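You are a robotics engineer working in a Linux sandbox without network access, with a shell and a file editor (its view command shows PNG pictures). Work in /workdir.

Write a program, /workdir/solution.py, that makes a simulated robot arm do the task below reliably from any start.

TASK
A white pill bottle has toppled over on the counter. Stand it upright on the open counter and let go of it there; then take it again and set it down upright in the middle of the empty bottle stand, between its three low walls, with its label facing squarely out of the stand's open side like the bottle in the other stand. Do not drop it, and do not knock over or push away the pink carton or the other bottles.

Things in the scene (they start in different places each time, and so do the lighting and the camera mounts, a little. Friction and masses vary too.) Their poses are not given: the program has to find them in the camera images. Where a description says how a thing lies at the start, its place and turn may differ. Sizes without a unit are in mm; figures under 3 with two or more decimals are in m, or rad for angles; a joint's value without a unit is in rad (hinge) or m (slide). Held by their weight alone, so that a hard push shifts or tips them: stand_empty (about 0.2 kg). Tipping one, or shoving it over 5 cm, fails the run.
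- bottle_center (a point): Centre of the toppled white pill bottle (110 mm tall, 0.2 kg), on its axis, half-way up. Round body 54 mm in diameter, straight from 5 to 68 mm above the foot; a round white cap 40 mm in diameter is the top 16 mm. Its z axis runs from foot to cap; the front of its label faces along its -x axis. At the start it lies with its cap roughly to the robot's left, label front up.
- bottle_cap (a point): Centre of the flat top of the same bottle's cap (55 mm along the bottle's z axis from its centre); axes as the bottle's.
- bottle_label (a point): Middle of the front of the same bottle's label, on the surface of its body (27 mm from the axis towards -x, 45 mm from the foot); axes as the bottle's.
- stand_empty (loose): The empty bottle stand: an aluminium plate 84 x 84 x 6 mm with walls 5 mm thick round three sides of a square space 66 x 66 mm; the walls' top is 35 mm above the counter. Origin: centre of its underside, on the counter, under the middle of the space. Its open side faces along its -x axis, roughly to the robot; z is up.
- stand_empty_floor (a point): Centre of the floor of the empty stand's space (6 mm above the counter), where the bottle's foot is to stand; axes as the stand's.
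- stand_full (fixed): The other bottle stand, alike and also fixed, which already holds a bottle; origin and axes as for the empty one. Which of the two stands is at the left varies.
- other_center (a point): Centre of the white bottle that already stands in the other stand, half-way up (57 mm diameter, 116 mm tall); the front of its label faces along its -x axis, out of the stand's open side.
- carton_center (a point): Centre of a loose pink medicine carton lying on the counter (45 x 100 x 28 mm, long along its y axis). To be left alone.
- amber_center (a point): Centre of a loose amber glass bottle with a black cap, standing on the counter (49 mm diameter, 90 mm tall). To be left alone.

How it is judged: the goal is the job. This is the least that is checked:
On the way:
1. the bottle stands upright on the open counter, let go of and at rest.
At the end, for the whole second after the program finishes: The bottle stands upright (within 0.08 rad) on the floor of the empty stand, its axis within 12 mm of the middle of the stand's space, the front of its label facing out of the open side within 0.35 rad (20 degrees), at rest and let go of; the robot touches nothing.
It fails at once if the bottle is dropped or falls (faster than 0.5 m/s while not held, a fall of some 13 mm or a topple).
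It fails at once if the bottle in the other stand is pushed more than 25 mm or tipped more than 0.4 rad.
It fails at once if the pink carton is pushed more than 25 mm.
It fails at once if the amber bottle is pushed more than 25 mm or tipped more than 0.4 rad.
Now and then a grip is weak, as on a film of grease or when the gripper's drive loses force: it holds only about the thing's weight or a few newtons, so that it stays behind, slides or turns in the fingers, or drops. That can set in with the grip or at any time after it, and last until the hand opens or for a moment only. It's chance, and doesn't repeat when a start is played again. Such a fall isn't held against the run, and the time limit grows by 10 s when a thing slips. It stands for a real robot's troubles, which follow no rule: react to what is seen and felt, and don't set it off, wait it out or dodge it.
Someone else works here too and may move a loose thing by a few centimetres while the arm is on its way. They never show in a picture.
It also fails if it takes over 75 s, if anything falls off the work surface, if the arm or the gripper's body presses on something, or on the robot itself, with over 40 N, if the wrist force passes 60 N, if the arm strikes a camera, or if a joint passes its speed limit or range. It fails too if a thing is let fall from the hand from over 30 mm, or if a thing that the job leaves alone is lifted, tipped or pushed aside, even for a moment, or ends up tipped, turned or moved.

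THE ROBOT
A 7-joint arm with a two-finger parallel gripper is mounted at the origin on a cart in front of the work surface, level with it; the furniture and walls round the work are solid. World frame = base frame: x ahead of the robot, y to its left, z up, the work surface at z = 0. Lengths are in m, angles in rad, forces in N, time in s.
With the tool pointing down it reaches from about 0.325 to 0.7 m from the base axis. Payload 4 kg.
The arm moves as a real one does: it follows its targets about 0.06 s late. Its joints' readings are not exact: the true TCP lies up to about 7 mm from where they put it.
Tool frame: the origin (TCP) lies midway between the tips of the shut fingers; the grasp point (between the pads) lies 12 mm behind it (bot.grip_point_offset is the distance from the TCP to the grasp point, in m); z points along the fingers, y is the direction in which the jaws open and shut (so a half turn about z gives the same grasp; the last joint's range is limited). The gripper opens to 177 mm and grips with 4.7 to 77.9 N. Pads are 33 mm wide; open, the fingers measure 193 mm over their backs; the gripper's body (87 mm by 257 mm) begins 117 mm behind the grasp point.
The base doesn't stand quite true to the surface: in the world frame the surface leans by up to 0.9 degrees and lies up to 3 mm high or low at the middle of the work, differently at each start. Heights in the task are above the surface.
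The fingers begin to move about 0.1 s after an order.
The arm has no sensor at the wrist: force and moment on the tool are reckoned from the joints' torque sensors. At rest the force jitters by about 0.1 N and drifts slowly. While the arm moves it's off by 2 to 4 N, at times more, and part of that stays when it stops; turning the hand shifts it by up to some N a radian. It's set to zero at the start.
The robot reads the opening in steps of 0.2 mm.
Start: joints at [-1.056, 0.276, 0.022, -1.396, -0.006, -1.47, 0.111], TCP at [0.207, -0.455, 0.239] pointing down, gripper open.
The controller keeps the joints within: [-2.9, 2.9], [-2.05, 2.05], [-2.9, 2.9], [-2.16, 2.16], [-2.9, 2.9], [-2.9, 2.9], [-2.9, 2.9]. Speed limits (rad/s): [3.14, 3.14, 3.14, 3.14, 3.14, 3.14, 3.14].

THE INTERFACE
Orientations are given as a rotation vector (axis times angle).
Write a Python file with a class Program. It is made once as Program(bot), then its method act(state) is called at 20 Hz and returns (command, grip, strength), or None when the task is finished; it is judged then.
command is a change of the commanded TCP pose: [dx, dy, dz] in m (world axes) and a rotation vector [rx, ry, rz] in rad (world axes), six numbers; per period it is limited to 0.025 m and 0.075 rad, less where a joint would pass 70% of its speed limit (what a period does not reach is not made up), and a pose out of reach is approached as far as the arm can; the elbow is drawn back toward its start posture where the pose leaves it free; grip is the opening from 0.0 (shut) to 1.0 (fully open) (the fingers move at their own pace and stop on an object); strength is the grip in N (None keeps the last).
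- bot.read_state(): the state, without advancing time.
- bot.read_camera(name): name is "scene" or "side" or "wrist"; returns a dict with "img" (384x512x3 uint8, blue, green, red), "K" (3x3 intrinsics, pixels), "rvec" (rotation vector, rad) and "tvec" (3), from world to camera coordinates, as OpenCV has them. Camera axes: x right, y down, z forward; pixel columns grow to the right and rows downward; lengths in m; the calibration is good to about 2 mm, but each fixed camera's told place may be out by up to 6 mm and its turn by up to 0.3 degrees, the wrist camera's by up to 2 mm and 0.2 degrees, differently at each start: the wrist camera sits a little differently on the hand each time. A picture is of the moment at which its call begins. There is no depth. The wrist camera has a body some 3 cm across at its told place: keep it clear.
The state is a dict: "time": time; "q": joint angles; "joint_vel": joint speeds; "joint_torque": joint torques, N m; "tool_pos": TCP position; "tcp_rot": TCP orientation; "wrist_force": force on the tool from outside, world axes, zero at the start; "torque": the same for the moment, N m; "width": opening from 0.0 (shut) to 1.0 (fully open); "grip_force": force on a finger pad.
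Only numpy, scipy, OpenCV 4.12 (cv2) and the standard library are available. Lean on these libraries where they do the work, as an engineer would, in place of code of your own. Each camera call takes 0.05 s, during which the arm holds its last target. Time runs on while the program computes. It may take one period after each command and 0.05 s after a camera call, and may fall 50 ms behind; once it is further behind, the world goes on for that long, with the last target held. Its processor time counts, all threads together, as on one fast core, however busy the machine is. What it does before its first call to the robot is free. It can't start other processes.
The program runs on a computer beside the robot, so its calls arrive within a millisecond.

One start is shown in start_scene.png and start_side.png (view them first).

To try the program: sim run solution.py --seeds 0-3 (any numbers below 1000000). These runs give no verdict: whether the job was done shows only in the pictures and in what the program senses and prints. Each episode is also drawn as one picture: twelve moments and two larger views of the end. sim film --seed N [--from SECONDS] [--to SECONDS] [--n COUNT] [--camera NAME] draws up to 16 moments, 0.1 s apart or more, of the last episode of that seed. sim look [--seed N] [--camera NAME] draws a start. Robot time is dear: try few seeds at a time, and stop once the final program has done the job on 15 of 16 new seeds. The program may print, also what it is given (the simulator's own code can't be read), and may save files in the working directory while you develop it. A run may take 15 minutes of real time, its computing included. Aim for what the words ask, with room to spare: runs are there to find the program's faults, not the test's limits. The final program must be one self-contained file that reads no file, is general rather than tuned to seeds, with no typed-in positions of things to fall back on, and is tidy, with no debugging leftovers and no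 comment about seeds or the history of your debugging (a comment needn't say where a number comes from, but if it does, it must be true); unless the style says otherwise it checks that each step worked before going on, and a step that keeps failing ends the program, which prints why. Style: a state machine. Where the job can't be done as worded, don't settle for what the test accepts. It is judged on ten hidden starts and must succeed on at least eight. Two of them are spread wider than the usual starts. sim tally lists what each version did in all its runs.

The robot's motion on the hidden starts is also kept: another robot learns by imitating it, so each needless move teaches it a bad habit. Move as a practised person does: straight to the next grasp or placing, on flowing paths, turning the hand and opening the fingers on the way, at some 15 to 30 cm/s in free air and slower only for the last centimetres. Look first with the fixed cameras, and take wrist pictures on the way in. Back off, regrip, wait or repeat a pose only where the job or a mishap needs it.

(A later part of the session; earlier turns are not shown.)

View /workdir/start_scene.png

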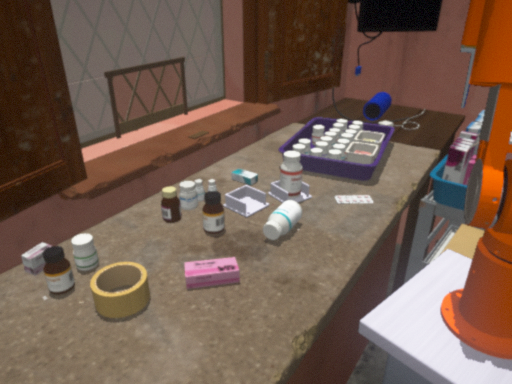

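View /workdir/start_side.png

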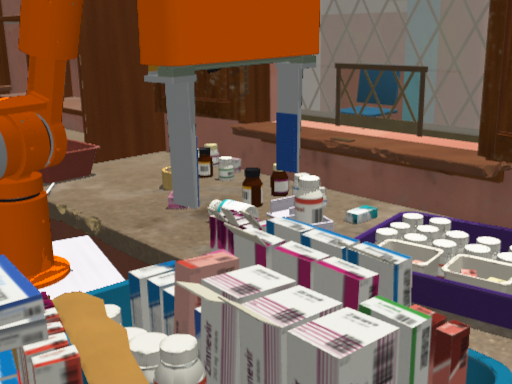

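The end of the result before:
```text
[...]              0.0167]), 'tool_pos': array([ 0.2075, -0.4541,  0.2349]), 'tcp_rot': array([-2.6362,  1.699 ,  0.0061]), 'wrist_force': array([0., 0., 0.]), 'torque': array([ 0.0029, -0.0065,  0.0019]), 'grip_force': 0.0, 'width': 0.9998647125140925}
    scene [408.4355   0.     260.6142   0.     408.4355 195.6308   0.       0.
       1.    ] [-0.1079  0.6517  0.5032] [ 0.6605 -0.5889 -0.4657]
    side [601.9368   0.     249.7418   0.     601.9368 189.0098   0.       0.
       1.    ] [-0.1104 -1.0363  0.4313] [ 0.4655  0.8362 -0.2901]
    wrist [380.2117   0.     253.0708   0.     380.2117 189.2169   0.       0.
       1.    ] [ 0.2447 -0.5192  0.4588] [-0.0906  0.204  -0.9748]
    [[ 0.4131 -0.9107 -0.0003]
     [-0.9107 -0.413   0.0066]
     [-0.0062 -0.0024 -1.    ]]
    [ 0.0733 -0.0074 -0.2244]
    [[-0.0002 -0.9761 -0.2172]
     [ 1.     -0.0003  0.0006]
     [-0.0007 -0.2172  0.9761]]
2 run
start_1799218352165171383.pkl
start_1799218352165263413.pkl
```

```bash
cd /workdir; cat > ortho.py <<'E'
import numpy as np,cv2,pickle,glob,sys
from scipy.spatial.transform import Rotation as R
def ortho(c,z=0,x0=0.1,x1=1.0,y0=-0.6,y1=0.6,s=0.001):
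    Rc=R.from_rotvec(np.ravel(c['rvec'])).as_matrix();t=np.ravel(c['tvec'])
    A=np.array([[0,-s,x1],[-s,0,y1],[0,0,z]])
    H=np.array(c['K'])@(Rc@A+np.outer(t,[0,0,1]))
    im=cv2.warpPerspective(c['img'],H,(int((y1-y0)/s),int((x1-x0)/s)),flags=cv2.WARP_INVERSE_MAP|cv2.INTER_CUBIC)
    for x in np.arange(x0,x1,.1):
        v=int((x1-x)/s);cv2.line(im,(0,v),(5000,v),(0,255,0),1);cv2.putText(im,f'{x:.1f}',(0,v),0,.5,(0,255,255))
    for y in np.arange(y0,y1,.1):
        u=int((y1-y)/s);cv2.line(im,(u,0),(u,5000),(0,255,0),1);cv2.putText(im,f'{y:.1f}',(u,15),0,.5,(0,255,255))
    return im
if __name__=='__main__':
    d=pickle.load(open(sorted(glob.glob('data/start*'))[0],'rb'))
    cv2.imwrite('m.png',ortho(d['scene']))
E
python3 ortho.py
```

View /workdir/m.png

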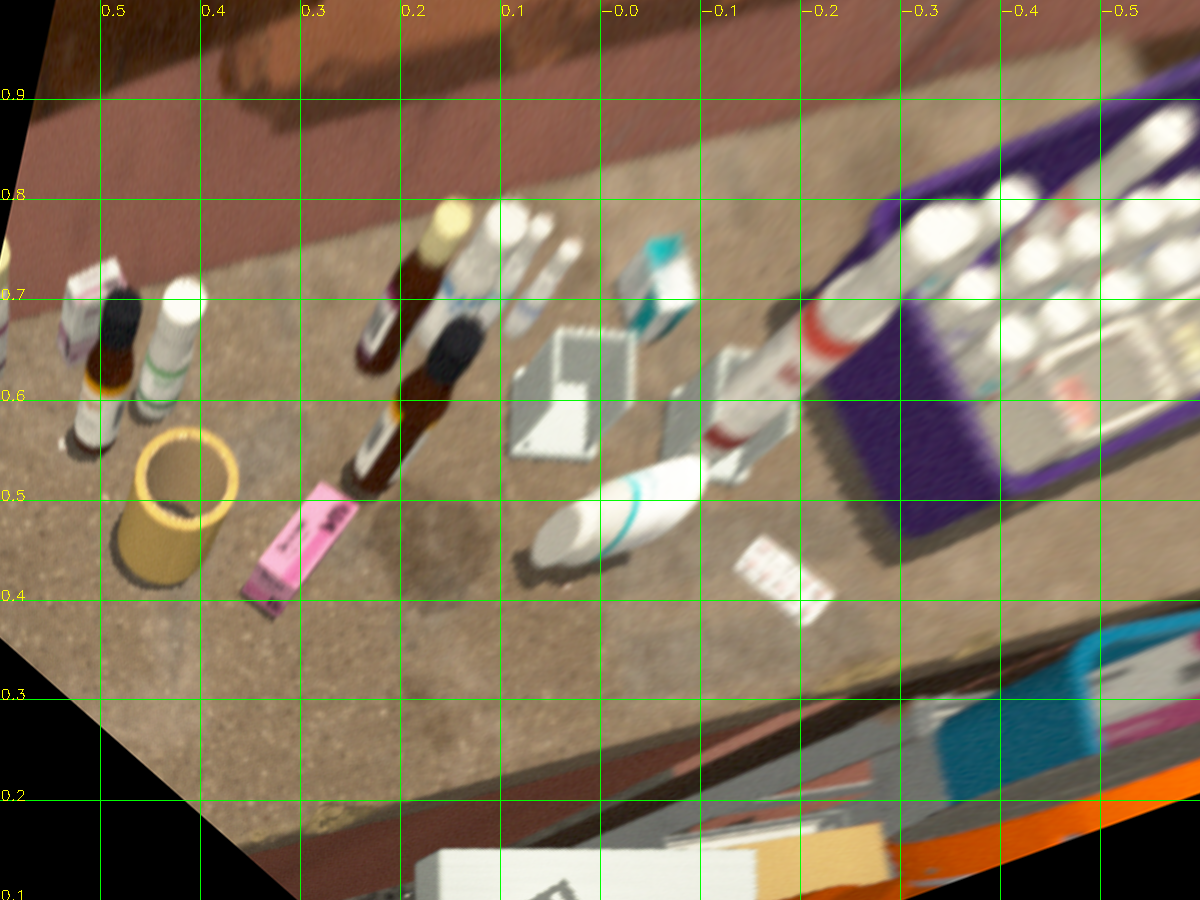

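```bash
cd /workdir; cat > probe1.py <<'E'
import numpy as np, pickle, time, cv2
from scipy.spatial.transform import Rotation as R
np.set_printoptions(precision=4,suppress=True)
def ori(yaw,tilt=0):
    return R.from_euler('z',yaw,degrees=True)*R.from_euler('y',-tilt,degrees=True)*R.from_euler('x',180,degrees=True)
class Program:
    def __init__(s,bot):
        s.bot=bot; s.g=None; s.log=[]; s.pics=[]
    def snap(s,names):
        for n in names:
            st=s.bot.read_state(); s.pics.append((n,s.bot.read_camera(n),st))
    def go(s,p,r,T,g=1):
        p0,r0=s.p.copy(),s.r; dv=(r*r0.inv()).as_rotvec(); n=int(T*20)
        for i in range(1,n+5):
            u=min(i/n,1);u=u*u*(3-2*u)
            pn=p0+u*(np.array(p)-p0);rn=R.from_rotvec(u*dv)*r0
            c=np.r_[pn-s.p,(rn*s.r.inv()).as_rotvec()];s.p,s.r=pn,rn
            yield c,g,20
    def run(s):
        s.snap(['scene','side'])
        yield from s.go([.42,-.1,.25],ori(-80),2); s.snap(['wrist','scene','side'])
        yield from s.go([.45,0,.15],ori(-90),1,.6); s.snap(['wrist','scene','side'])
        yield from s.go([.47,0,.17],ori(0),2,.6); s.snap(['wrist','scene'])
        yield from s.go([.44,0.02,.15],ori(90,-30),2.2,.6); s.snap(['wrist','scene'])
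        yield from s.go([.42,0.05,.2],ori(70,55),2.2,.3); s.snap(['wrist','scene','side'])
    def act(s,st):
        if s.g is None:
            s.p=st['tool_pos'].copy();s.r=R.from_rotvec(st['tcp_rot']);s.g=s.run()
        s.log.append((st,s.p.copy(),s.r.as_rotvec()))
        c=next(s.g,None)
        if c is None:
            pickle.dump((s.log,s.pics),open(f'data/p1_{time.time_ns()}.pkl','wb'))
        return c
E
sim run probe1.py --seeds 0; python3 -c "
import pickle,glob,cv2,numpy as np
np.set_printoptions(precision=3,suppress=True,linewidth=200)
log,pics=pickle.load(open(glob.glob('data/p1*')[0],'rb'))
for st,p,r in log[::8]: print(round(st['time'],2),st['q'],st['tool_pos'],p,st['wrist_force'],round(st['width'],2))
W=[c['img'] for n,c,_ in pics if n=='wrist'];S=[c['img'] for n,c,_ in pics if n=='scene']
cv2.imwrite('m.png',np.vstack([np.hstack(W[:3]),np.hstack(W[3:]+[S[-1]]),np.hstack(S[2:5])]))
"
```

View /workdir/m.png

```text
seed 0: ran (12.45 s)
  peaks (forces smoothed over 0.04 s; joint_speed as a share of its limit): {'wrist_N': 1.86, 'joint_speed': 0.38}
seed 0 drawn, picture: /workdir/pics/film_3_0.png
1 run
0.0 [-1.054  0.28   0.026 -1.4   -0.004 -1.468  0.111] [ 0.209 -0.453  0.235] [ 0.209 -0.453  0.235] [0. 0. 0.] 1.0
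0.5 [-1.001  0.235  0.028 -1.449 -0.005 -1.46   0.196] [ 0.224 -0.426  0.238] [ 0.231 -0.417  0.236] [ 0.475 -1.142 -1.594] 1.0
0.9 [-0.836  0.131  0.067 -1.565 -0.009 -1.447  0.458] [ 0.273 -0.343  0.243] [ 0.283 -0.329  0.24 ] [ 0.049  0.513 -1.704] 1.0
1.3 [-0.63   0.056  0.156 -1.636 -0.011 -1.446  0.829] [ 0.337 -0.238  0.247] [ 0.346 -0.224  0.245] [-1.325  0.47  -0.925] 1.0
1.7 [-0.451  0.051  0.241 -1.633 -0.017 -1.459  1.162] [ 0.389 -0.146  0.251] [ 0.398 -0.137  0.248] [-1.211 -0.612 -1.152] 1.0
2.1 [-0.344  0.077  0.262 -1.599 -0.025 -1.469  1.318] [ 0.417 -0.1    0.253] [ 0.42 -0.1   0.25] [-0.567  0.904 -2.868] 1.0
2.65 [-0.301  0.087  0.219 -1.599 -0.026 -1.458  1.334] [ 0.419 -0.1    0.249] [ 0.423 -0.09   0.24 ] [ 0.698 -0.402 -1.223] 0.93
3.05 [-0.179  0.123  0.22  -1.696 -0.035 -1.329  1.562] [ 0.433 -0.05   0.198] [ 0.439 -0.035  0.185] [ 3.32  -1.394 -2.715] 0.6
3.45 [-0.068  0.175  0.221 -1.751 -0.046 -1.222  1.737] [ 0.448 -0.002  0.155] [0.45 0.   0.15] [-0.512  0.69  -0.477] 0.6
4.0 [-0.04   0.181  0.187 -1.751 -0.043 -1.218  1.708] [ 0.446 -0.003  0.153] [0.451 0.    0.151] [-0.69   1.593 -0.725] 0.6
4.4 [-0.034  0.185  0.181 -1.737 -0.042 -1.224  1.443] [ 0.451 -0.002  0.156] [0.454 0.    0.154] [-1.05   0.117 -2.908] 0.6
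4.8 [-0.046  0.188  0.194 -1.718 -0.043 -1.238  1.01 ] [ 0.456 -0.001  0.162] [0.46 0.   0.16] [-3.145  1.293 -2.195] 0.6
5.2 [-0.06   0.192  0.21  -1.696 -0.045 -1.253  0.547] [ 0.462 -0.001  0.168] [0.466 0.    0.166] [-4.284  0.078 -2.248] 0.6
5.6 [-0.064  0.197  0.213 -1.678 -0.046 -1.265  0.223] [ 0.466 -0.001  0.172] [0.469 0.    0.169] [-6.092  0.562 -1.129] 0.6
6.0 [-0.043  0.202  0.188 -1.668 -0.043 -1.27   0.155] [ 0.467 -0.002  0.173] [0.47 0.   0.17] [-4.268 -0.139 -2.149] 0.6
6.5 [-0.008  0.222  0.176 -1.649 -0.068 -1.3    0.087] [ 0.465 -0.001  0.172] [0.467 0.002 0.168] [-6.185 -2.471 -0.755] 0.6
6.9 [ 0.051  0.265  0.203 -1.627 -0.161 -1.367 -0.103] [0.459 0.001 0.168] [0.461 0.006 0.164] [-5.193 -3.608  3.113] 0.6
7.3 [ 0.142  0.298  0.239 -1.642 -0.289 -1.416 -0.352] [0.454 0.007 0.164] [0.453 0.011 0.159] [-4.755 -7.37  -1.388] 0.6
7.7 [ 0.246  0.305  0.259 -1.713 -0.409 -1.423 -0.591] [0.444 0.014 0.159] [0.445 0.016 0.154] [-4.24  -5.158 -0.87 ] 0.6
8.1 [ 0.33   0.301  0.253 -1.784 -0.485 -1.4   -0.758] [0.439 0.019 0.153] [0.441 0.02  0.15 ] [-2.82  -5.246  0.324] 0.6
8.5 [ 0.378  0.297  0.212 -1.801 -0.498 -1.386 -0.8  ] [0.437 0.017 0.154] [0.44 0.02 0.15] [-2.906 -6.156  1.054] 0.6
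9.0 [ 0.368  0.25   0.158 -1.797 -0.415 -1.33  -0.873] [0.436 0.021 0.157] [0.438 0.023 0.154] [-4.927 -7.306  0.506] 0.32
9.4 [ 0.241  0.132  0.07  -1.797 -0.15  -1.21  -1.115] [0.433 0.027 0.168] [0.434 0.029 0.165] [-5.606 -7.669 -1.795] 0.3
9.8 [ 0.025  0.076 -0.064 -1.798  0.29  -1.169 -1.53 ] [0.428 0.034 0.182] [0.429 0.037 0.178] [-2.097 -6.121 -1.59 ] 0.3
10.2 [-0.235  0.141 -0.167 -1.826  0.707 -1.289 -1.945] [0.424 0.039 0.195] [0.424 0.045 0.191] [-5.756 -6.129 -5.674] 0.3
10.6 [-0.432  0.244 -0.176 -1.875  0.922 -1.427 -2.176] [0.42  0.042 0.202] [0.42  0.049 0.199] [-3.719 -4.966 -3.67 ] 0.3
11.0 [-0.487  0.27  -0.146 -1.895  0.959 -1.456 -2.217] [0.418 0.048 0.204] [0.42 0.05 0.2 ] [-3.449 -3.875 -5.734] 0.3
```

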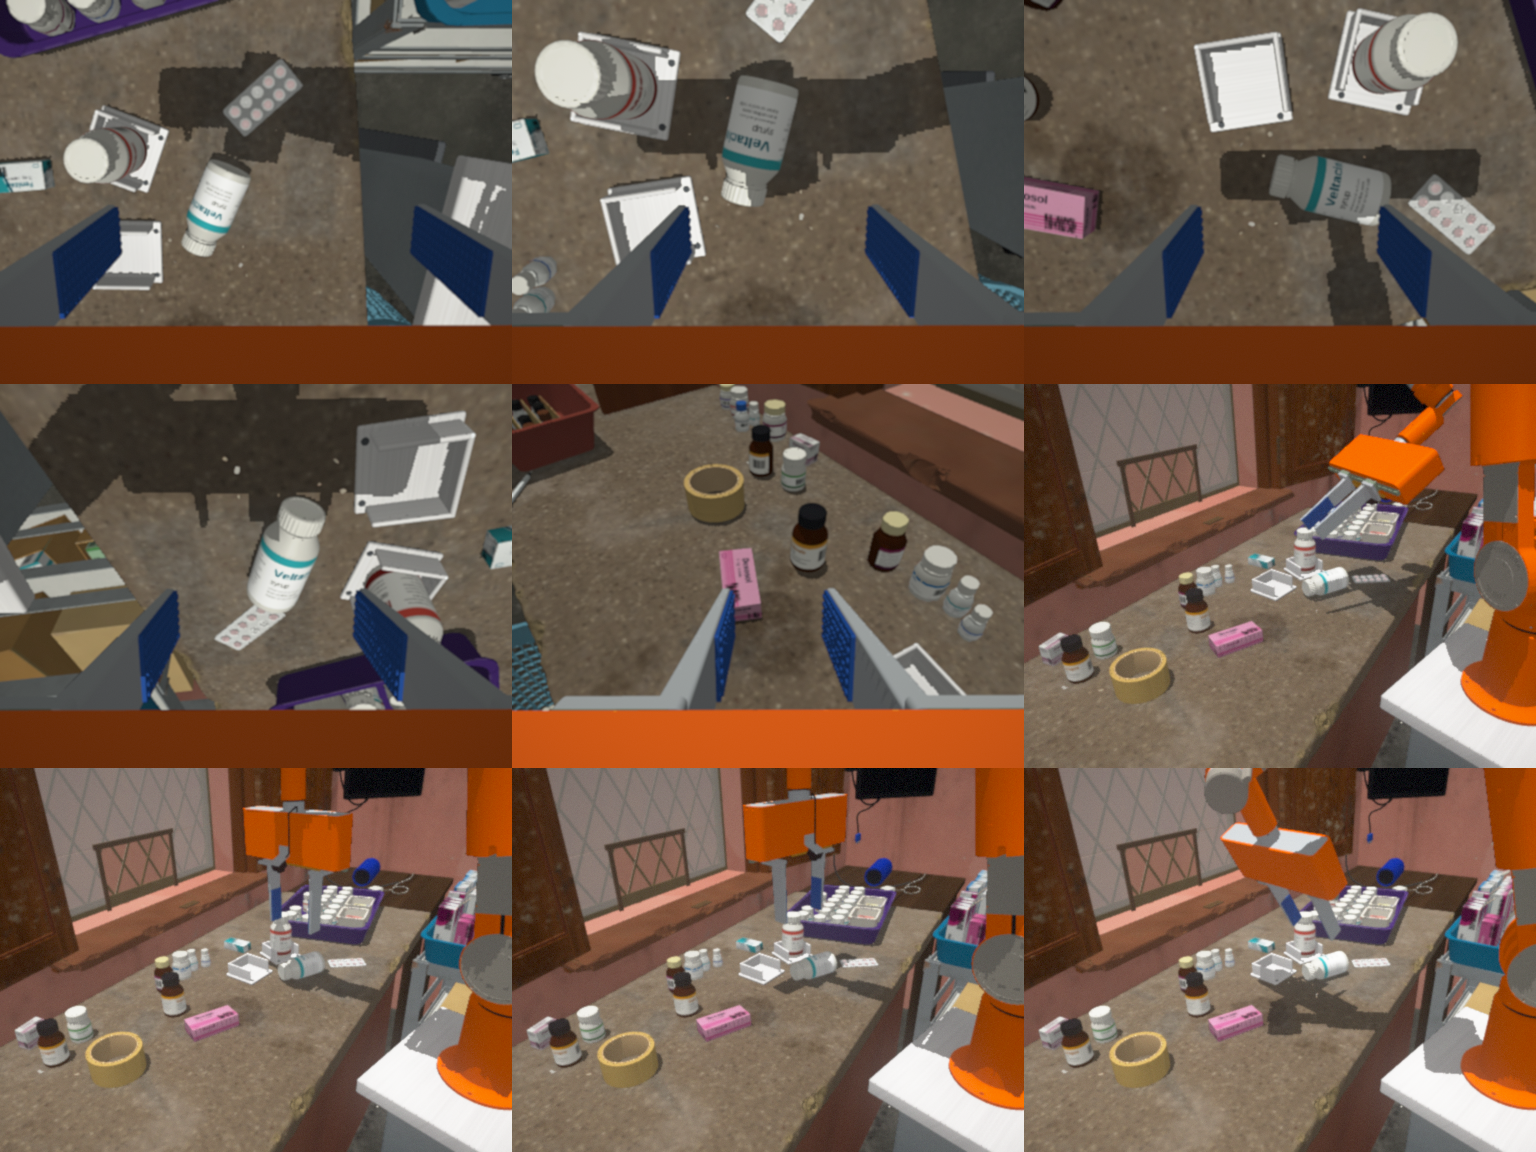

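```bash
cd /workdir; python3 -c "
import pickle,glob,cv2,numpy as np
from ortho import ortho
log,pics=pickle.load(open(glob.glob('data/p1*')[0],'rb'))
W=[c for n,c,_ in pics if n=='wrist'];S=[c for n,c,_ in pics if n=='scene']
a=np.hstack([ortho(c,0.04,.35,.55,-.1,.1,.0005) for c in W[:4]])
b=np.hstack([ortho(c,0.027,.35,.55,-.1,.1,.0005) for c in S[:4]])
d=np.hstack([ortho(c,0.006,.48,.68,-.06,.14,.0005) for c in W[:4]])
cv2.imwrite('m.png',np.vstack([a,b,d]))
"
cat > kin.py <<'E'
import pickle,glob,numpy as np
from scipy.spatial.transform import Rotation as R
from scipy.optimize import least_squares
np.set_printoptions(precision=4,suppress=True,linewidth=200)
log,pics=pickle.load(open(glob.glob('data/p1*')[0],'rb'))
Q=np.array([l[0]['q'] for l in log]);P=np.array([l[0]['tool_pos'] for l in log]);O=R.from_rotvec([l[0]['tcp_rot'] for l in log])
import itertools
best=[]
for sg in itertools.product([1,-1],repeat=7):
    r=R.identity()
    for i,ax in enumerate('zyzyzyz'): r=r*R.from_euler(ax,sg[i]*Q[::5,i])
    e=r.inv()*O[::5]; best.append(((e*e.mean().inv()).magnitude().mean(),sg,e.mean().as_rotvec()))
best.sort(key=lambda b:b[0]);print(best[:3])
sg=best[0][1];r=R.identity();A=[np.tile(np.eye(3)[:,2:],(len(Q),1,1))]
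for i,ax in enumerate('zyzyzyz'):
    r=r*R.from_euler(ax,sg[i]*Q[:,i])
    if i in(1,3,5):A.append(r.as_matrix()[:,:,2:])
    if i in(2,4):A.append(r.as_matrix()[:,:,:2])
A=np.concatenate(A,2).reshape(len(Q)*3,-1);x=np.linalg.lstsq(A,P.ravel(),rcond=None)[0];print(x,np.abs(A@x-P.ravel()).max())
E
python3 kin.py
```

View /workdir/m.png

View /workdir/pics/film_3_0.png

```text
[(np.float64(3.810225130637623e-16), (1, 1, 1, -1, 1, -1, 1), array([0.    , 0.    , 3.1416])), (np.float64(0.21521309842225217), (1, 1, -1, -1, 1, -1, 1), array([-0.0067, -0.0319,  2.8565])), (np.float64(0.2558088331196497), (1, -1, 1, -1, 1, 1, -1), array([-3.0574, -0.0478,  0.023 ]))]
[ 0.2339  0.4504  0.0056  0.0032  0.3793  0.0026 -0.0575  0.3877] 0.01757440357835488
```

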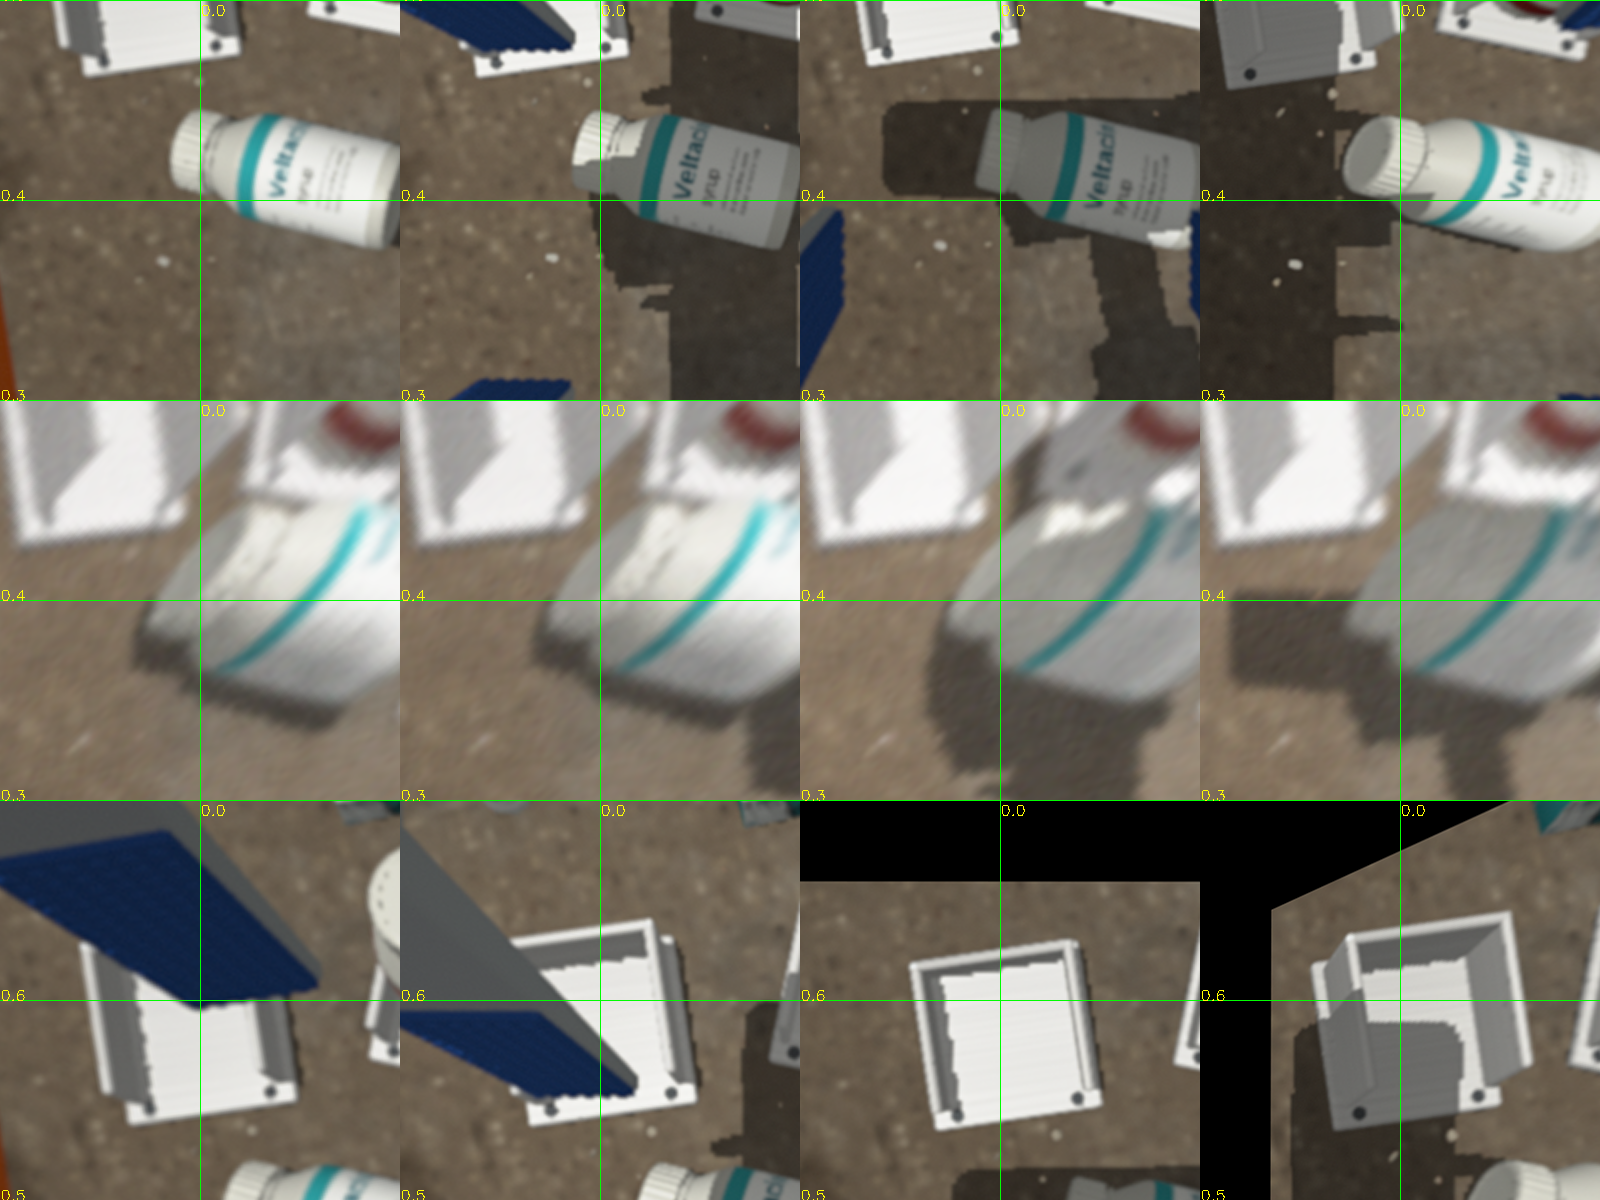

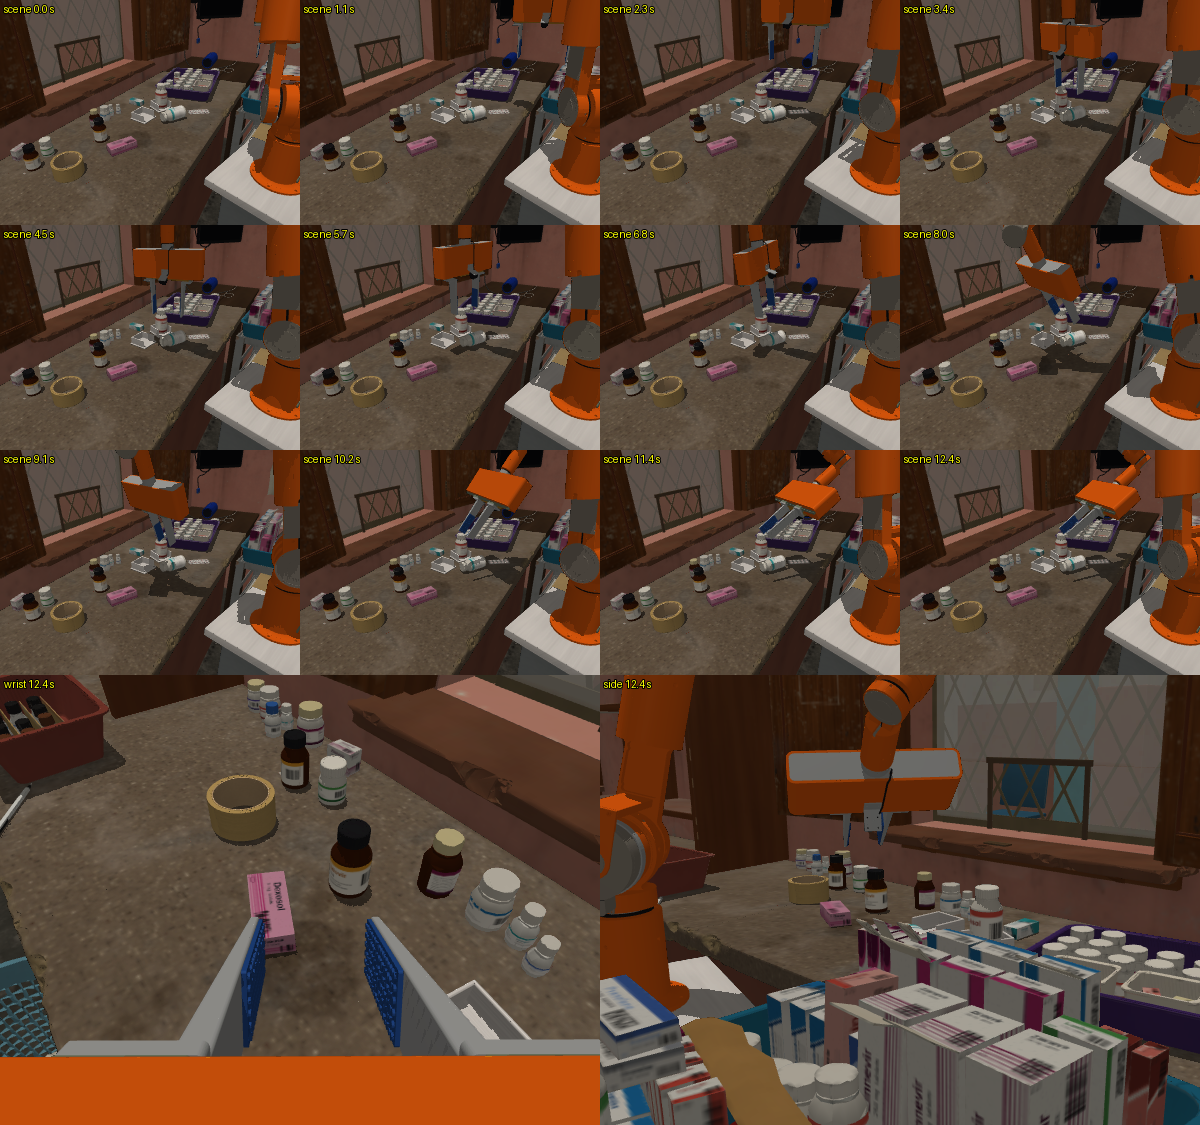

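```bash
cd /workdir; cat >> kin.py <<'E'
r=R.identity();A=[np.tile(np.eye(3)[:,2:],(len(Q),1,1))];nm=['z0']
for i,ax in enumerate('zyzyzyz'):
    r=r*R.from_euler(ax,sg[i]*Q[:,i])
    if ax=='y':A.append(r.as_matrix()[:,:,2:]);nm+=[f'z{i+1}']
    else:A.append(r.as_matrix()[:,:,:2]);nm+=[f'x{i+1}',f'y{i+1}']
    if ax=='y':A.append(r.as_matrix()[:,:,:1]);nm+=[f'x{i+1}']
A=np.concatenate(A,2).reshape(len(Q)*3,-1);x=np.linalg.lstsq(A,P.ravel(),rcond=None)[0];print(dict(zip(nm,x.round(5).tolist())),np.abs(A@x-P.ravel()).max())
E
python3 kin.py; python3 -c "
import pickle,glob,cv2,numpy as np
log,pics=pickle.load(open(glob.glob('data/p1*')[0],'rb'))
W=[c['img'] for n,c,_ in pics if n=='wrist']
z=lambda i,x,y:cv2.resize(W[i][y:y+170,x:x+170],None,fx=3,fy=3,interpolation=cv2.INTER_CUBIC)
cv2.imwrite('m.png',np.vstack([np.hstack([z(0,130,120),z(1,160,55),z(2,220,100)]),np.hstack([z(3,200,85),z(2,140,0),z(3,335,0)])]))
"
```

View /workdir/m.png

```text
[(np.float64(3.810225130637623e-16), (1, 1, 1, -1, 1, -1, 1), array([0.    , 0.    , 3.1416])), (np.float64(0.21521309842225217), (1, 1, -1, -1, 1, -1, 1), array([-0.0067, -0.0319,  2.8565])), (np.float64(0.2558088331196497), (1, -1, 1, -1, 1, 1, -1), array([-3.0574, -0.0478,  0.023 ]))]
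[ 0.2339  0.4504  0.0056  0.0032  0.3793  0.0026 -0.0575  0.3877] 0.01757440357835488
{'z0': 0.2339, 'x1': 0.0, 'y1': 0.0656, 'z2': 0.44858, 'x2': 0.0, 'x3': -0.0, 'y3': -0.06579, 'z4': 0.3753, 'x4': 0.0, 'x5': -0.0, 'y5': -0.05265, 'z6': 0.38877, 'x6': 0.0, 'x7': -0.0, 'y7': -0.0} 1.9359513991901167e-15
```

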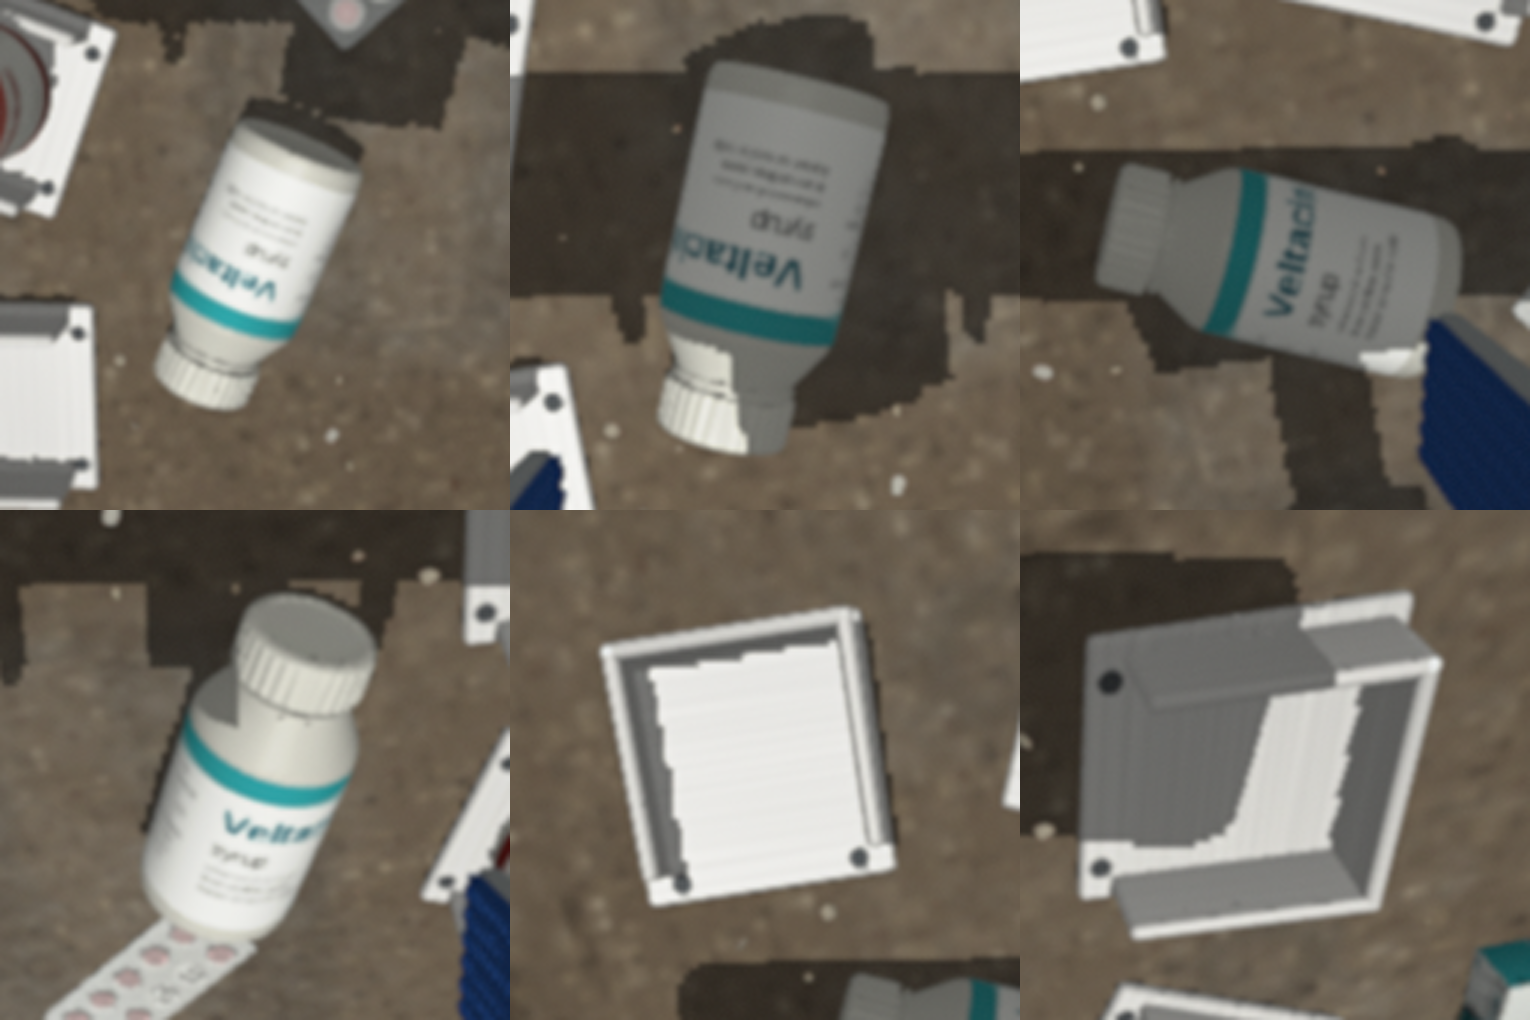

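```bash
cd /workdir; python3 - <<'E'
s=open('probe1.py').read()
a=s.index("        yield from s.go([.42,-.1");b=s.index("    def act")
s=s[:a]+"""        yield from s.go([.42,-.1,.22],ori(-10,10),1.7,.5); s.snap(['wrist'])
        yield from s.go([.46,-.02,.17],ori(0,25),.7,.5); s.snap(['wrist'])
        yield from s.go([.45,0,.15],ori(40,0),.9,.5); s.snap(['wrist'])
        yield from s.go([.43,0.0,.14],ori(90,-15),.9,.5); s.snap(['wrist','scene'])
"""+s[b:]
s=s.replace("data/p1_","data/p2_")
open('probe2.py','w').write(s)
E
sim run probe2.py --seeds 1-6; python3 -c "
import pickle,glob,cv2,numpy as np
rows=[]
for f in sorted(glob.glob('data/p2*')):
    log,pics=pickle.load(open(f,'rb'))
    rows.append(np.hstack([c['img'][:330] for n,c,_ in pics if n=='wrist']))
cv2.imwrite('m.png',np.vstack(rows))
"
```

View /workdir/m.png

```text
seed 1: ran (6.65 s)
  peaks (forces smoothed over 0.04 s; joint_speed as a share of its limit): {'wrist_N': 2.53, 'joint_speed': 0.37}
seed 2: ran (6.65 s)
  peaks (forces smoothed over 0.04 s; joint_speed as a share of its limit): {'wrist_N': 2.55, 'joint_speed': 0.37}; upsets: ['bottle was moved 19 mm at 2.5 s']
seed 3: ran (6.65 s)
  peaks (forces smoothed over 0.04 s; joint_speed as a share of its limit): {'wrist_N': 2.57, 'joint_speed': 0.37}; upsets: ['bottle was moved 25 mm at 1.1 s']
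seed 4: ran (6.65 s)
  peaks (forces smoothed over 0.04 s; joint_speed as a share of its limit): {'wrist_N': 2.59, 'joint_speed': 0.37}
seed 5: ran (6.65 s)
  peaks (forces smoothed over 0.04 s; joint_speed as a share of its limit): {'wrist_N': 2.14, 'joint_speed': 0.37}
seed 6: ran (6.65 s)
  peaks (forces smoothed over 0.04 s; joint_speed as a share of its limit): {'wrist_N': 2.63, 'joint_speed': 0.37}
seed 1 drawn, picture: /workdir/pics/film_9_1.png
seed 2 drawn, picture: /workdir/pics/film_9_2.png
seed 3 drawn, picture: /workdir/pics/film_9_3.png
seed 4 drawn, picture: /workdir/pics/film_9_4.png
seed 5 drawn, picture: /workdir/pics/film_9_5.png
seed 6 drawn, picture: /workdir/pics/film_9_6.png
6 run
```

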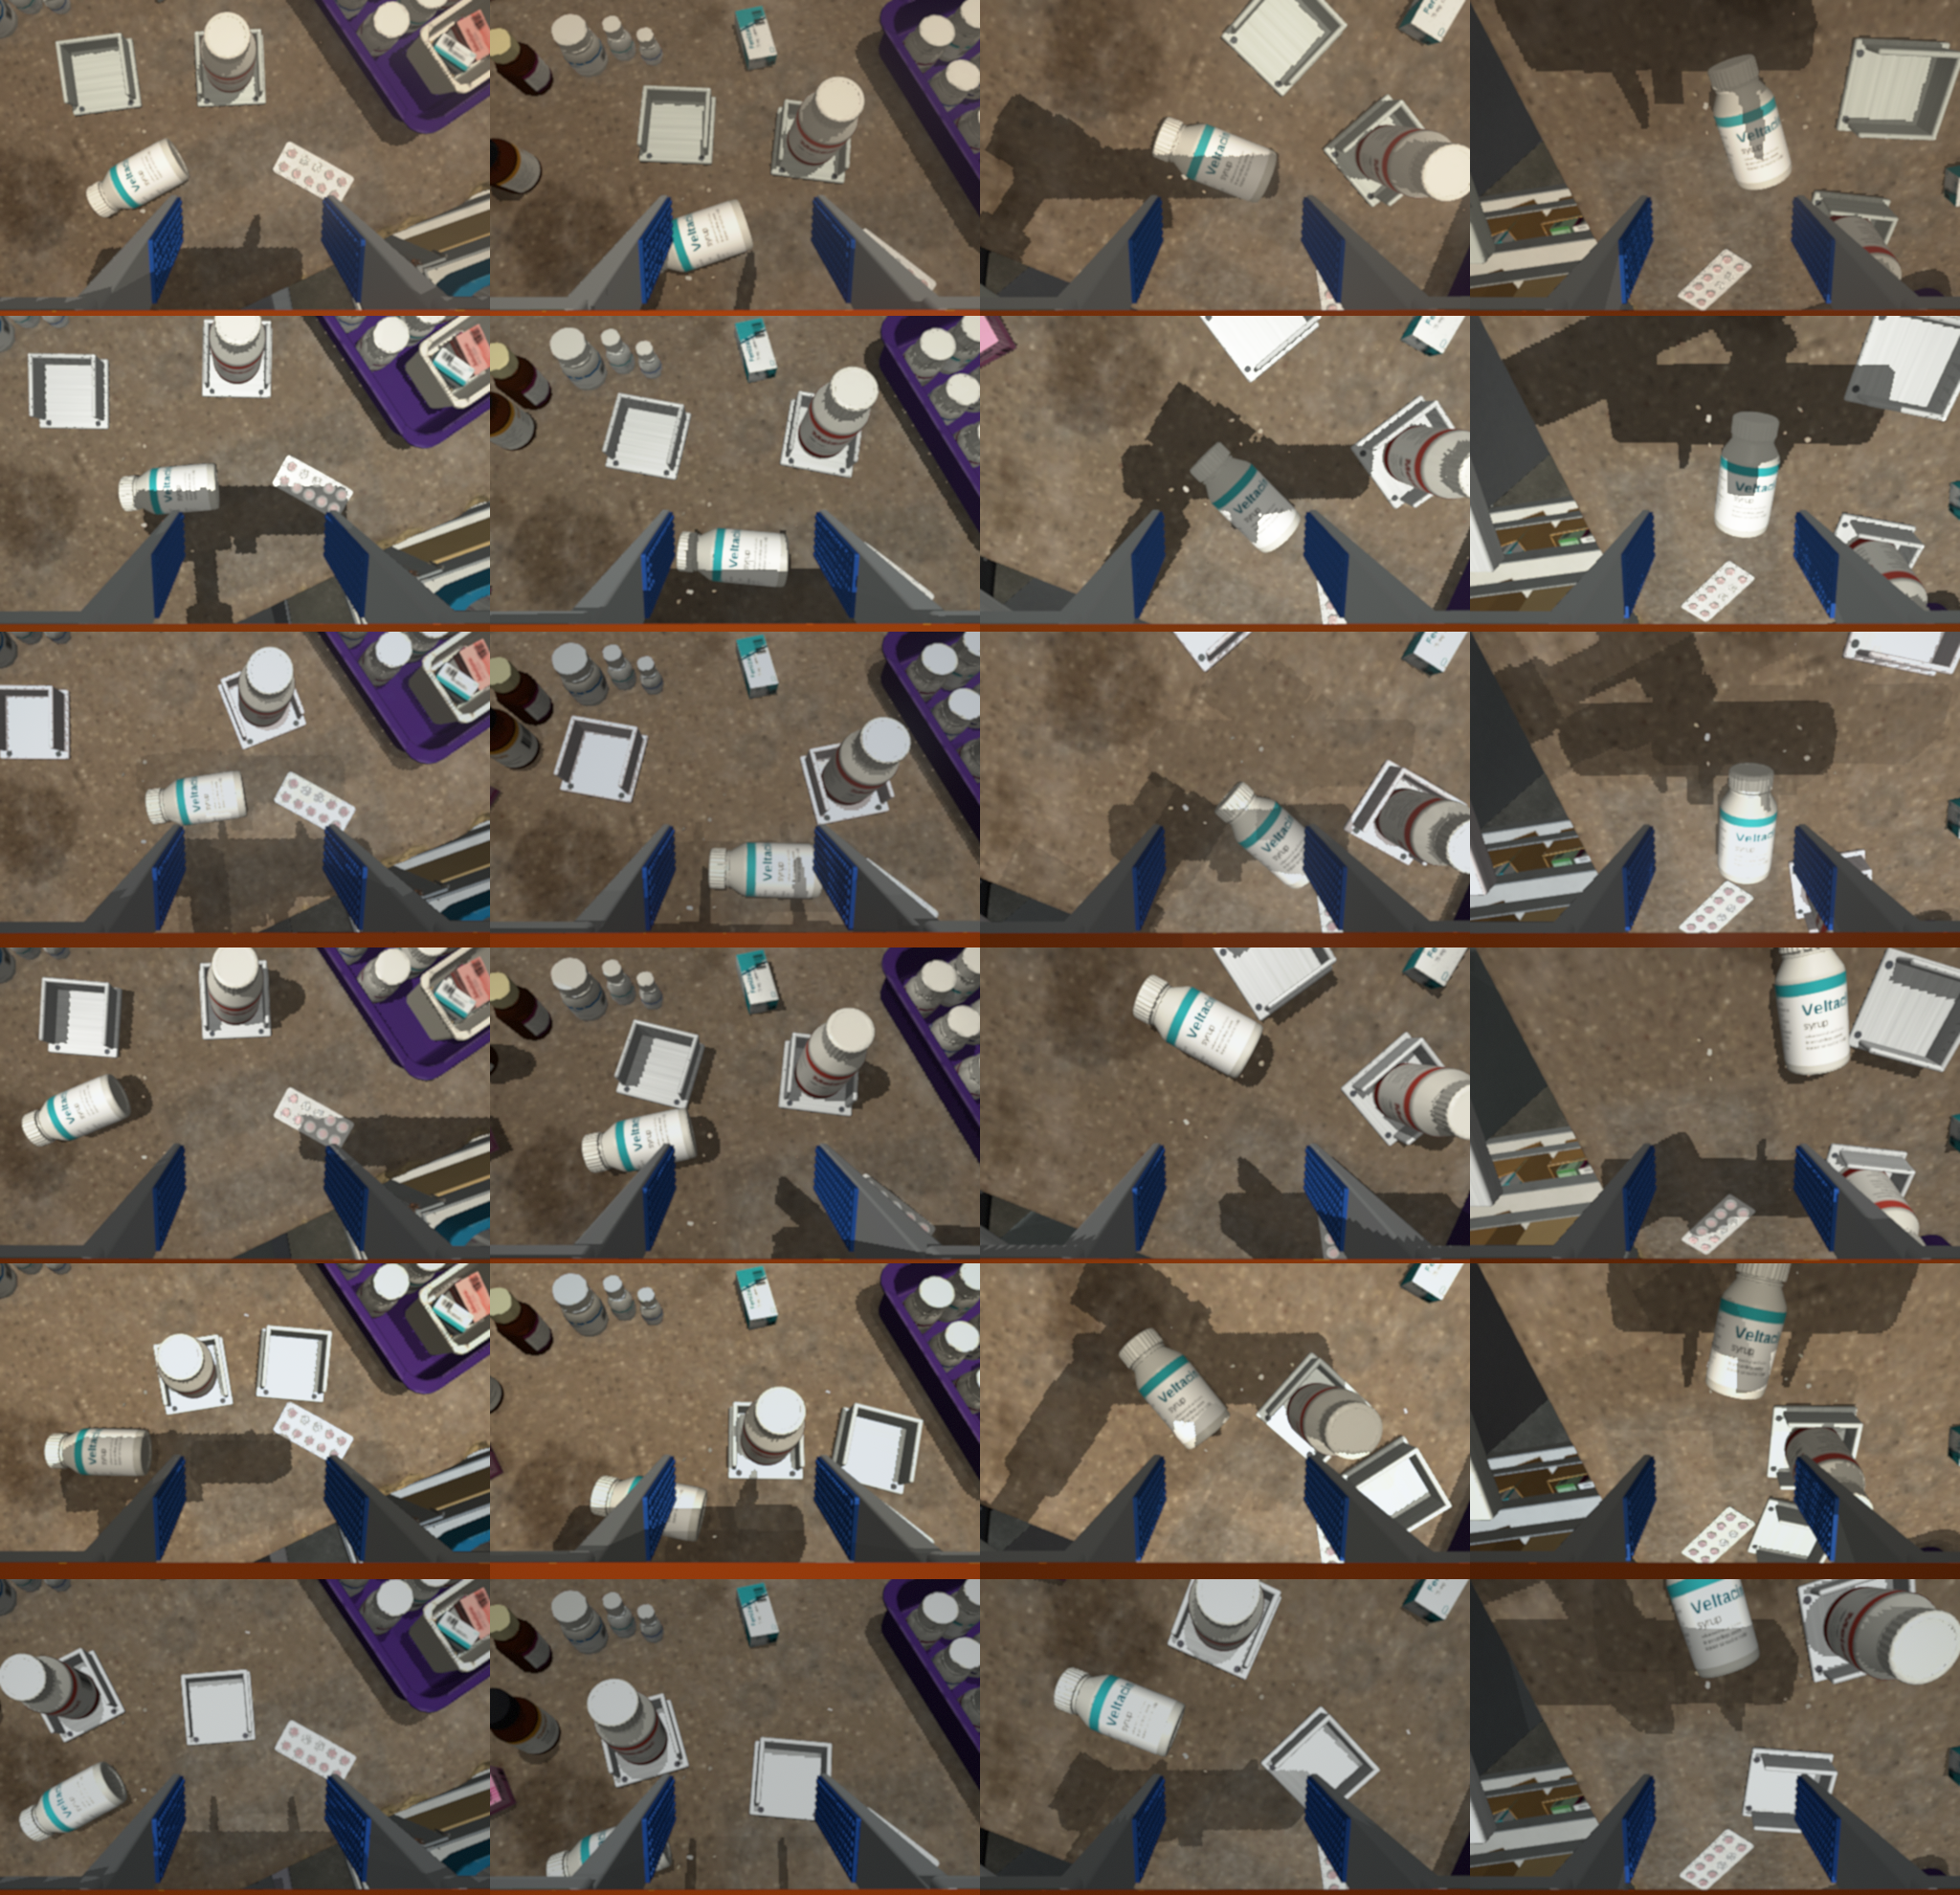

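```bash
cd /workdir; cat > dat.py <<'E'
import pickle,glob
def eps(pat='data/p[12]*'):
    return [pickle.load(open(f,'rb')) for f in sorted(glob.glob(pat))]
E
python3 -c "
from dat import *
import cv2,numpy as np
rows=[]
for log,pics in eps():
    ims=[pics[0][1]['img']]+[c['img'] for n,c,_ in pics if n=='wrist'][2:4]
    o=[]
    for im in ims:
        L=np.log(cv2.GaussianBlur(im,(3,3),0).astype(np.float32)+4);w=L[...,2]-L[...,0];g=L[...,1]-(L[...,2]+L[...,0])/2
        m=(w>.2)&(w<.8)&(abs(g)<.1);w0,g0=np.median(w[m]),np.median(g[m]);print(round(w0,2),round(g0,3),end=' | ')
        v=np.zeros_like(im);v[...,0]=np.clip((w0-w)*600,0,255);v[...,2]=np.clip((w-w0)*600,0,255);v[...,1]=np.clip(abs(g-g0)*1500,0,255)
        o.append(v[:330])
    print();rows.append(np.hstack(o))
cv2.imwrite('m.png',np.vstack([rows[i] for i in (0,1,3,5,6)]))
"
```

View /workdir/m.png

```text
0.33 0.018 | 0.3 0.029 | 0.29 0.029 | 
0.41 0.033 | 0.38 0.029 | 0.38 0.03 | 
0.34 0.021 | 0.32 0.032 | 0.31 0.032 | 
0.39 0.022 | 0.34 0.027 | 0.34 0.027 | 
0.35 0.017 | 0.34 0.029 | 0.34 0.029 | 
0.4 0.023 | 0.38 0.036 | 0.39 0.037 | 
0.34 0.007 | 0.31 0.033 | 0.31 0.032 |
```

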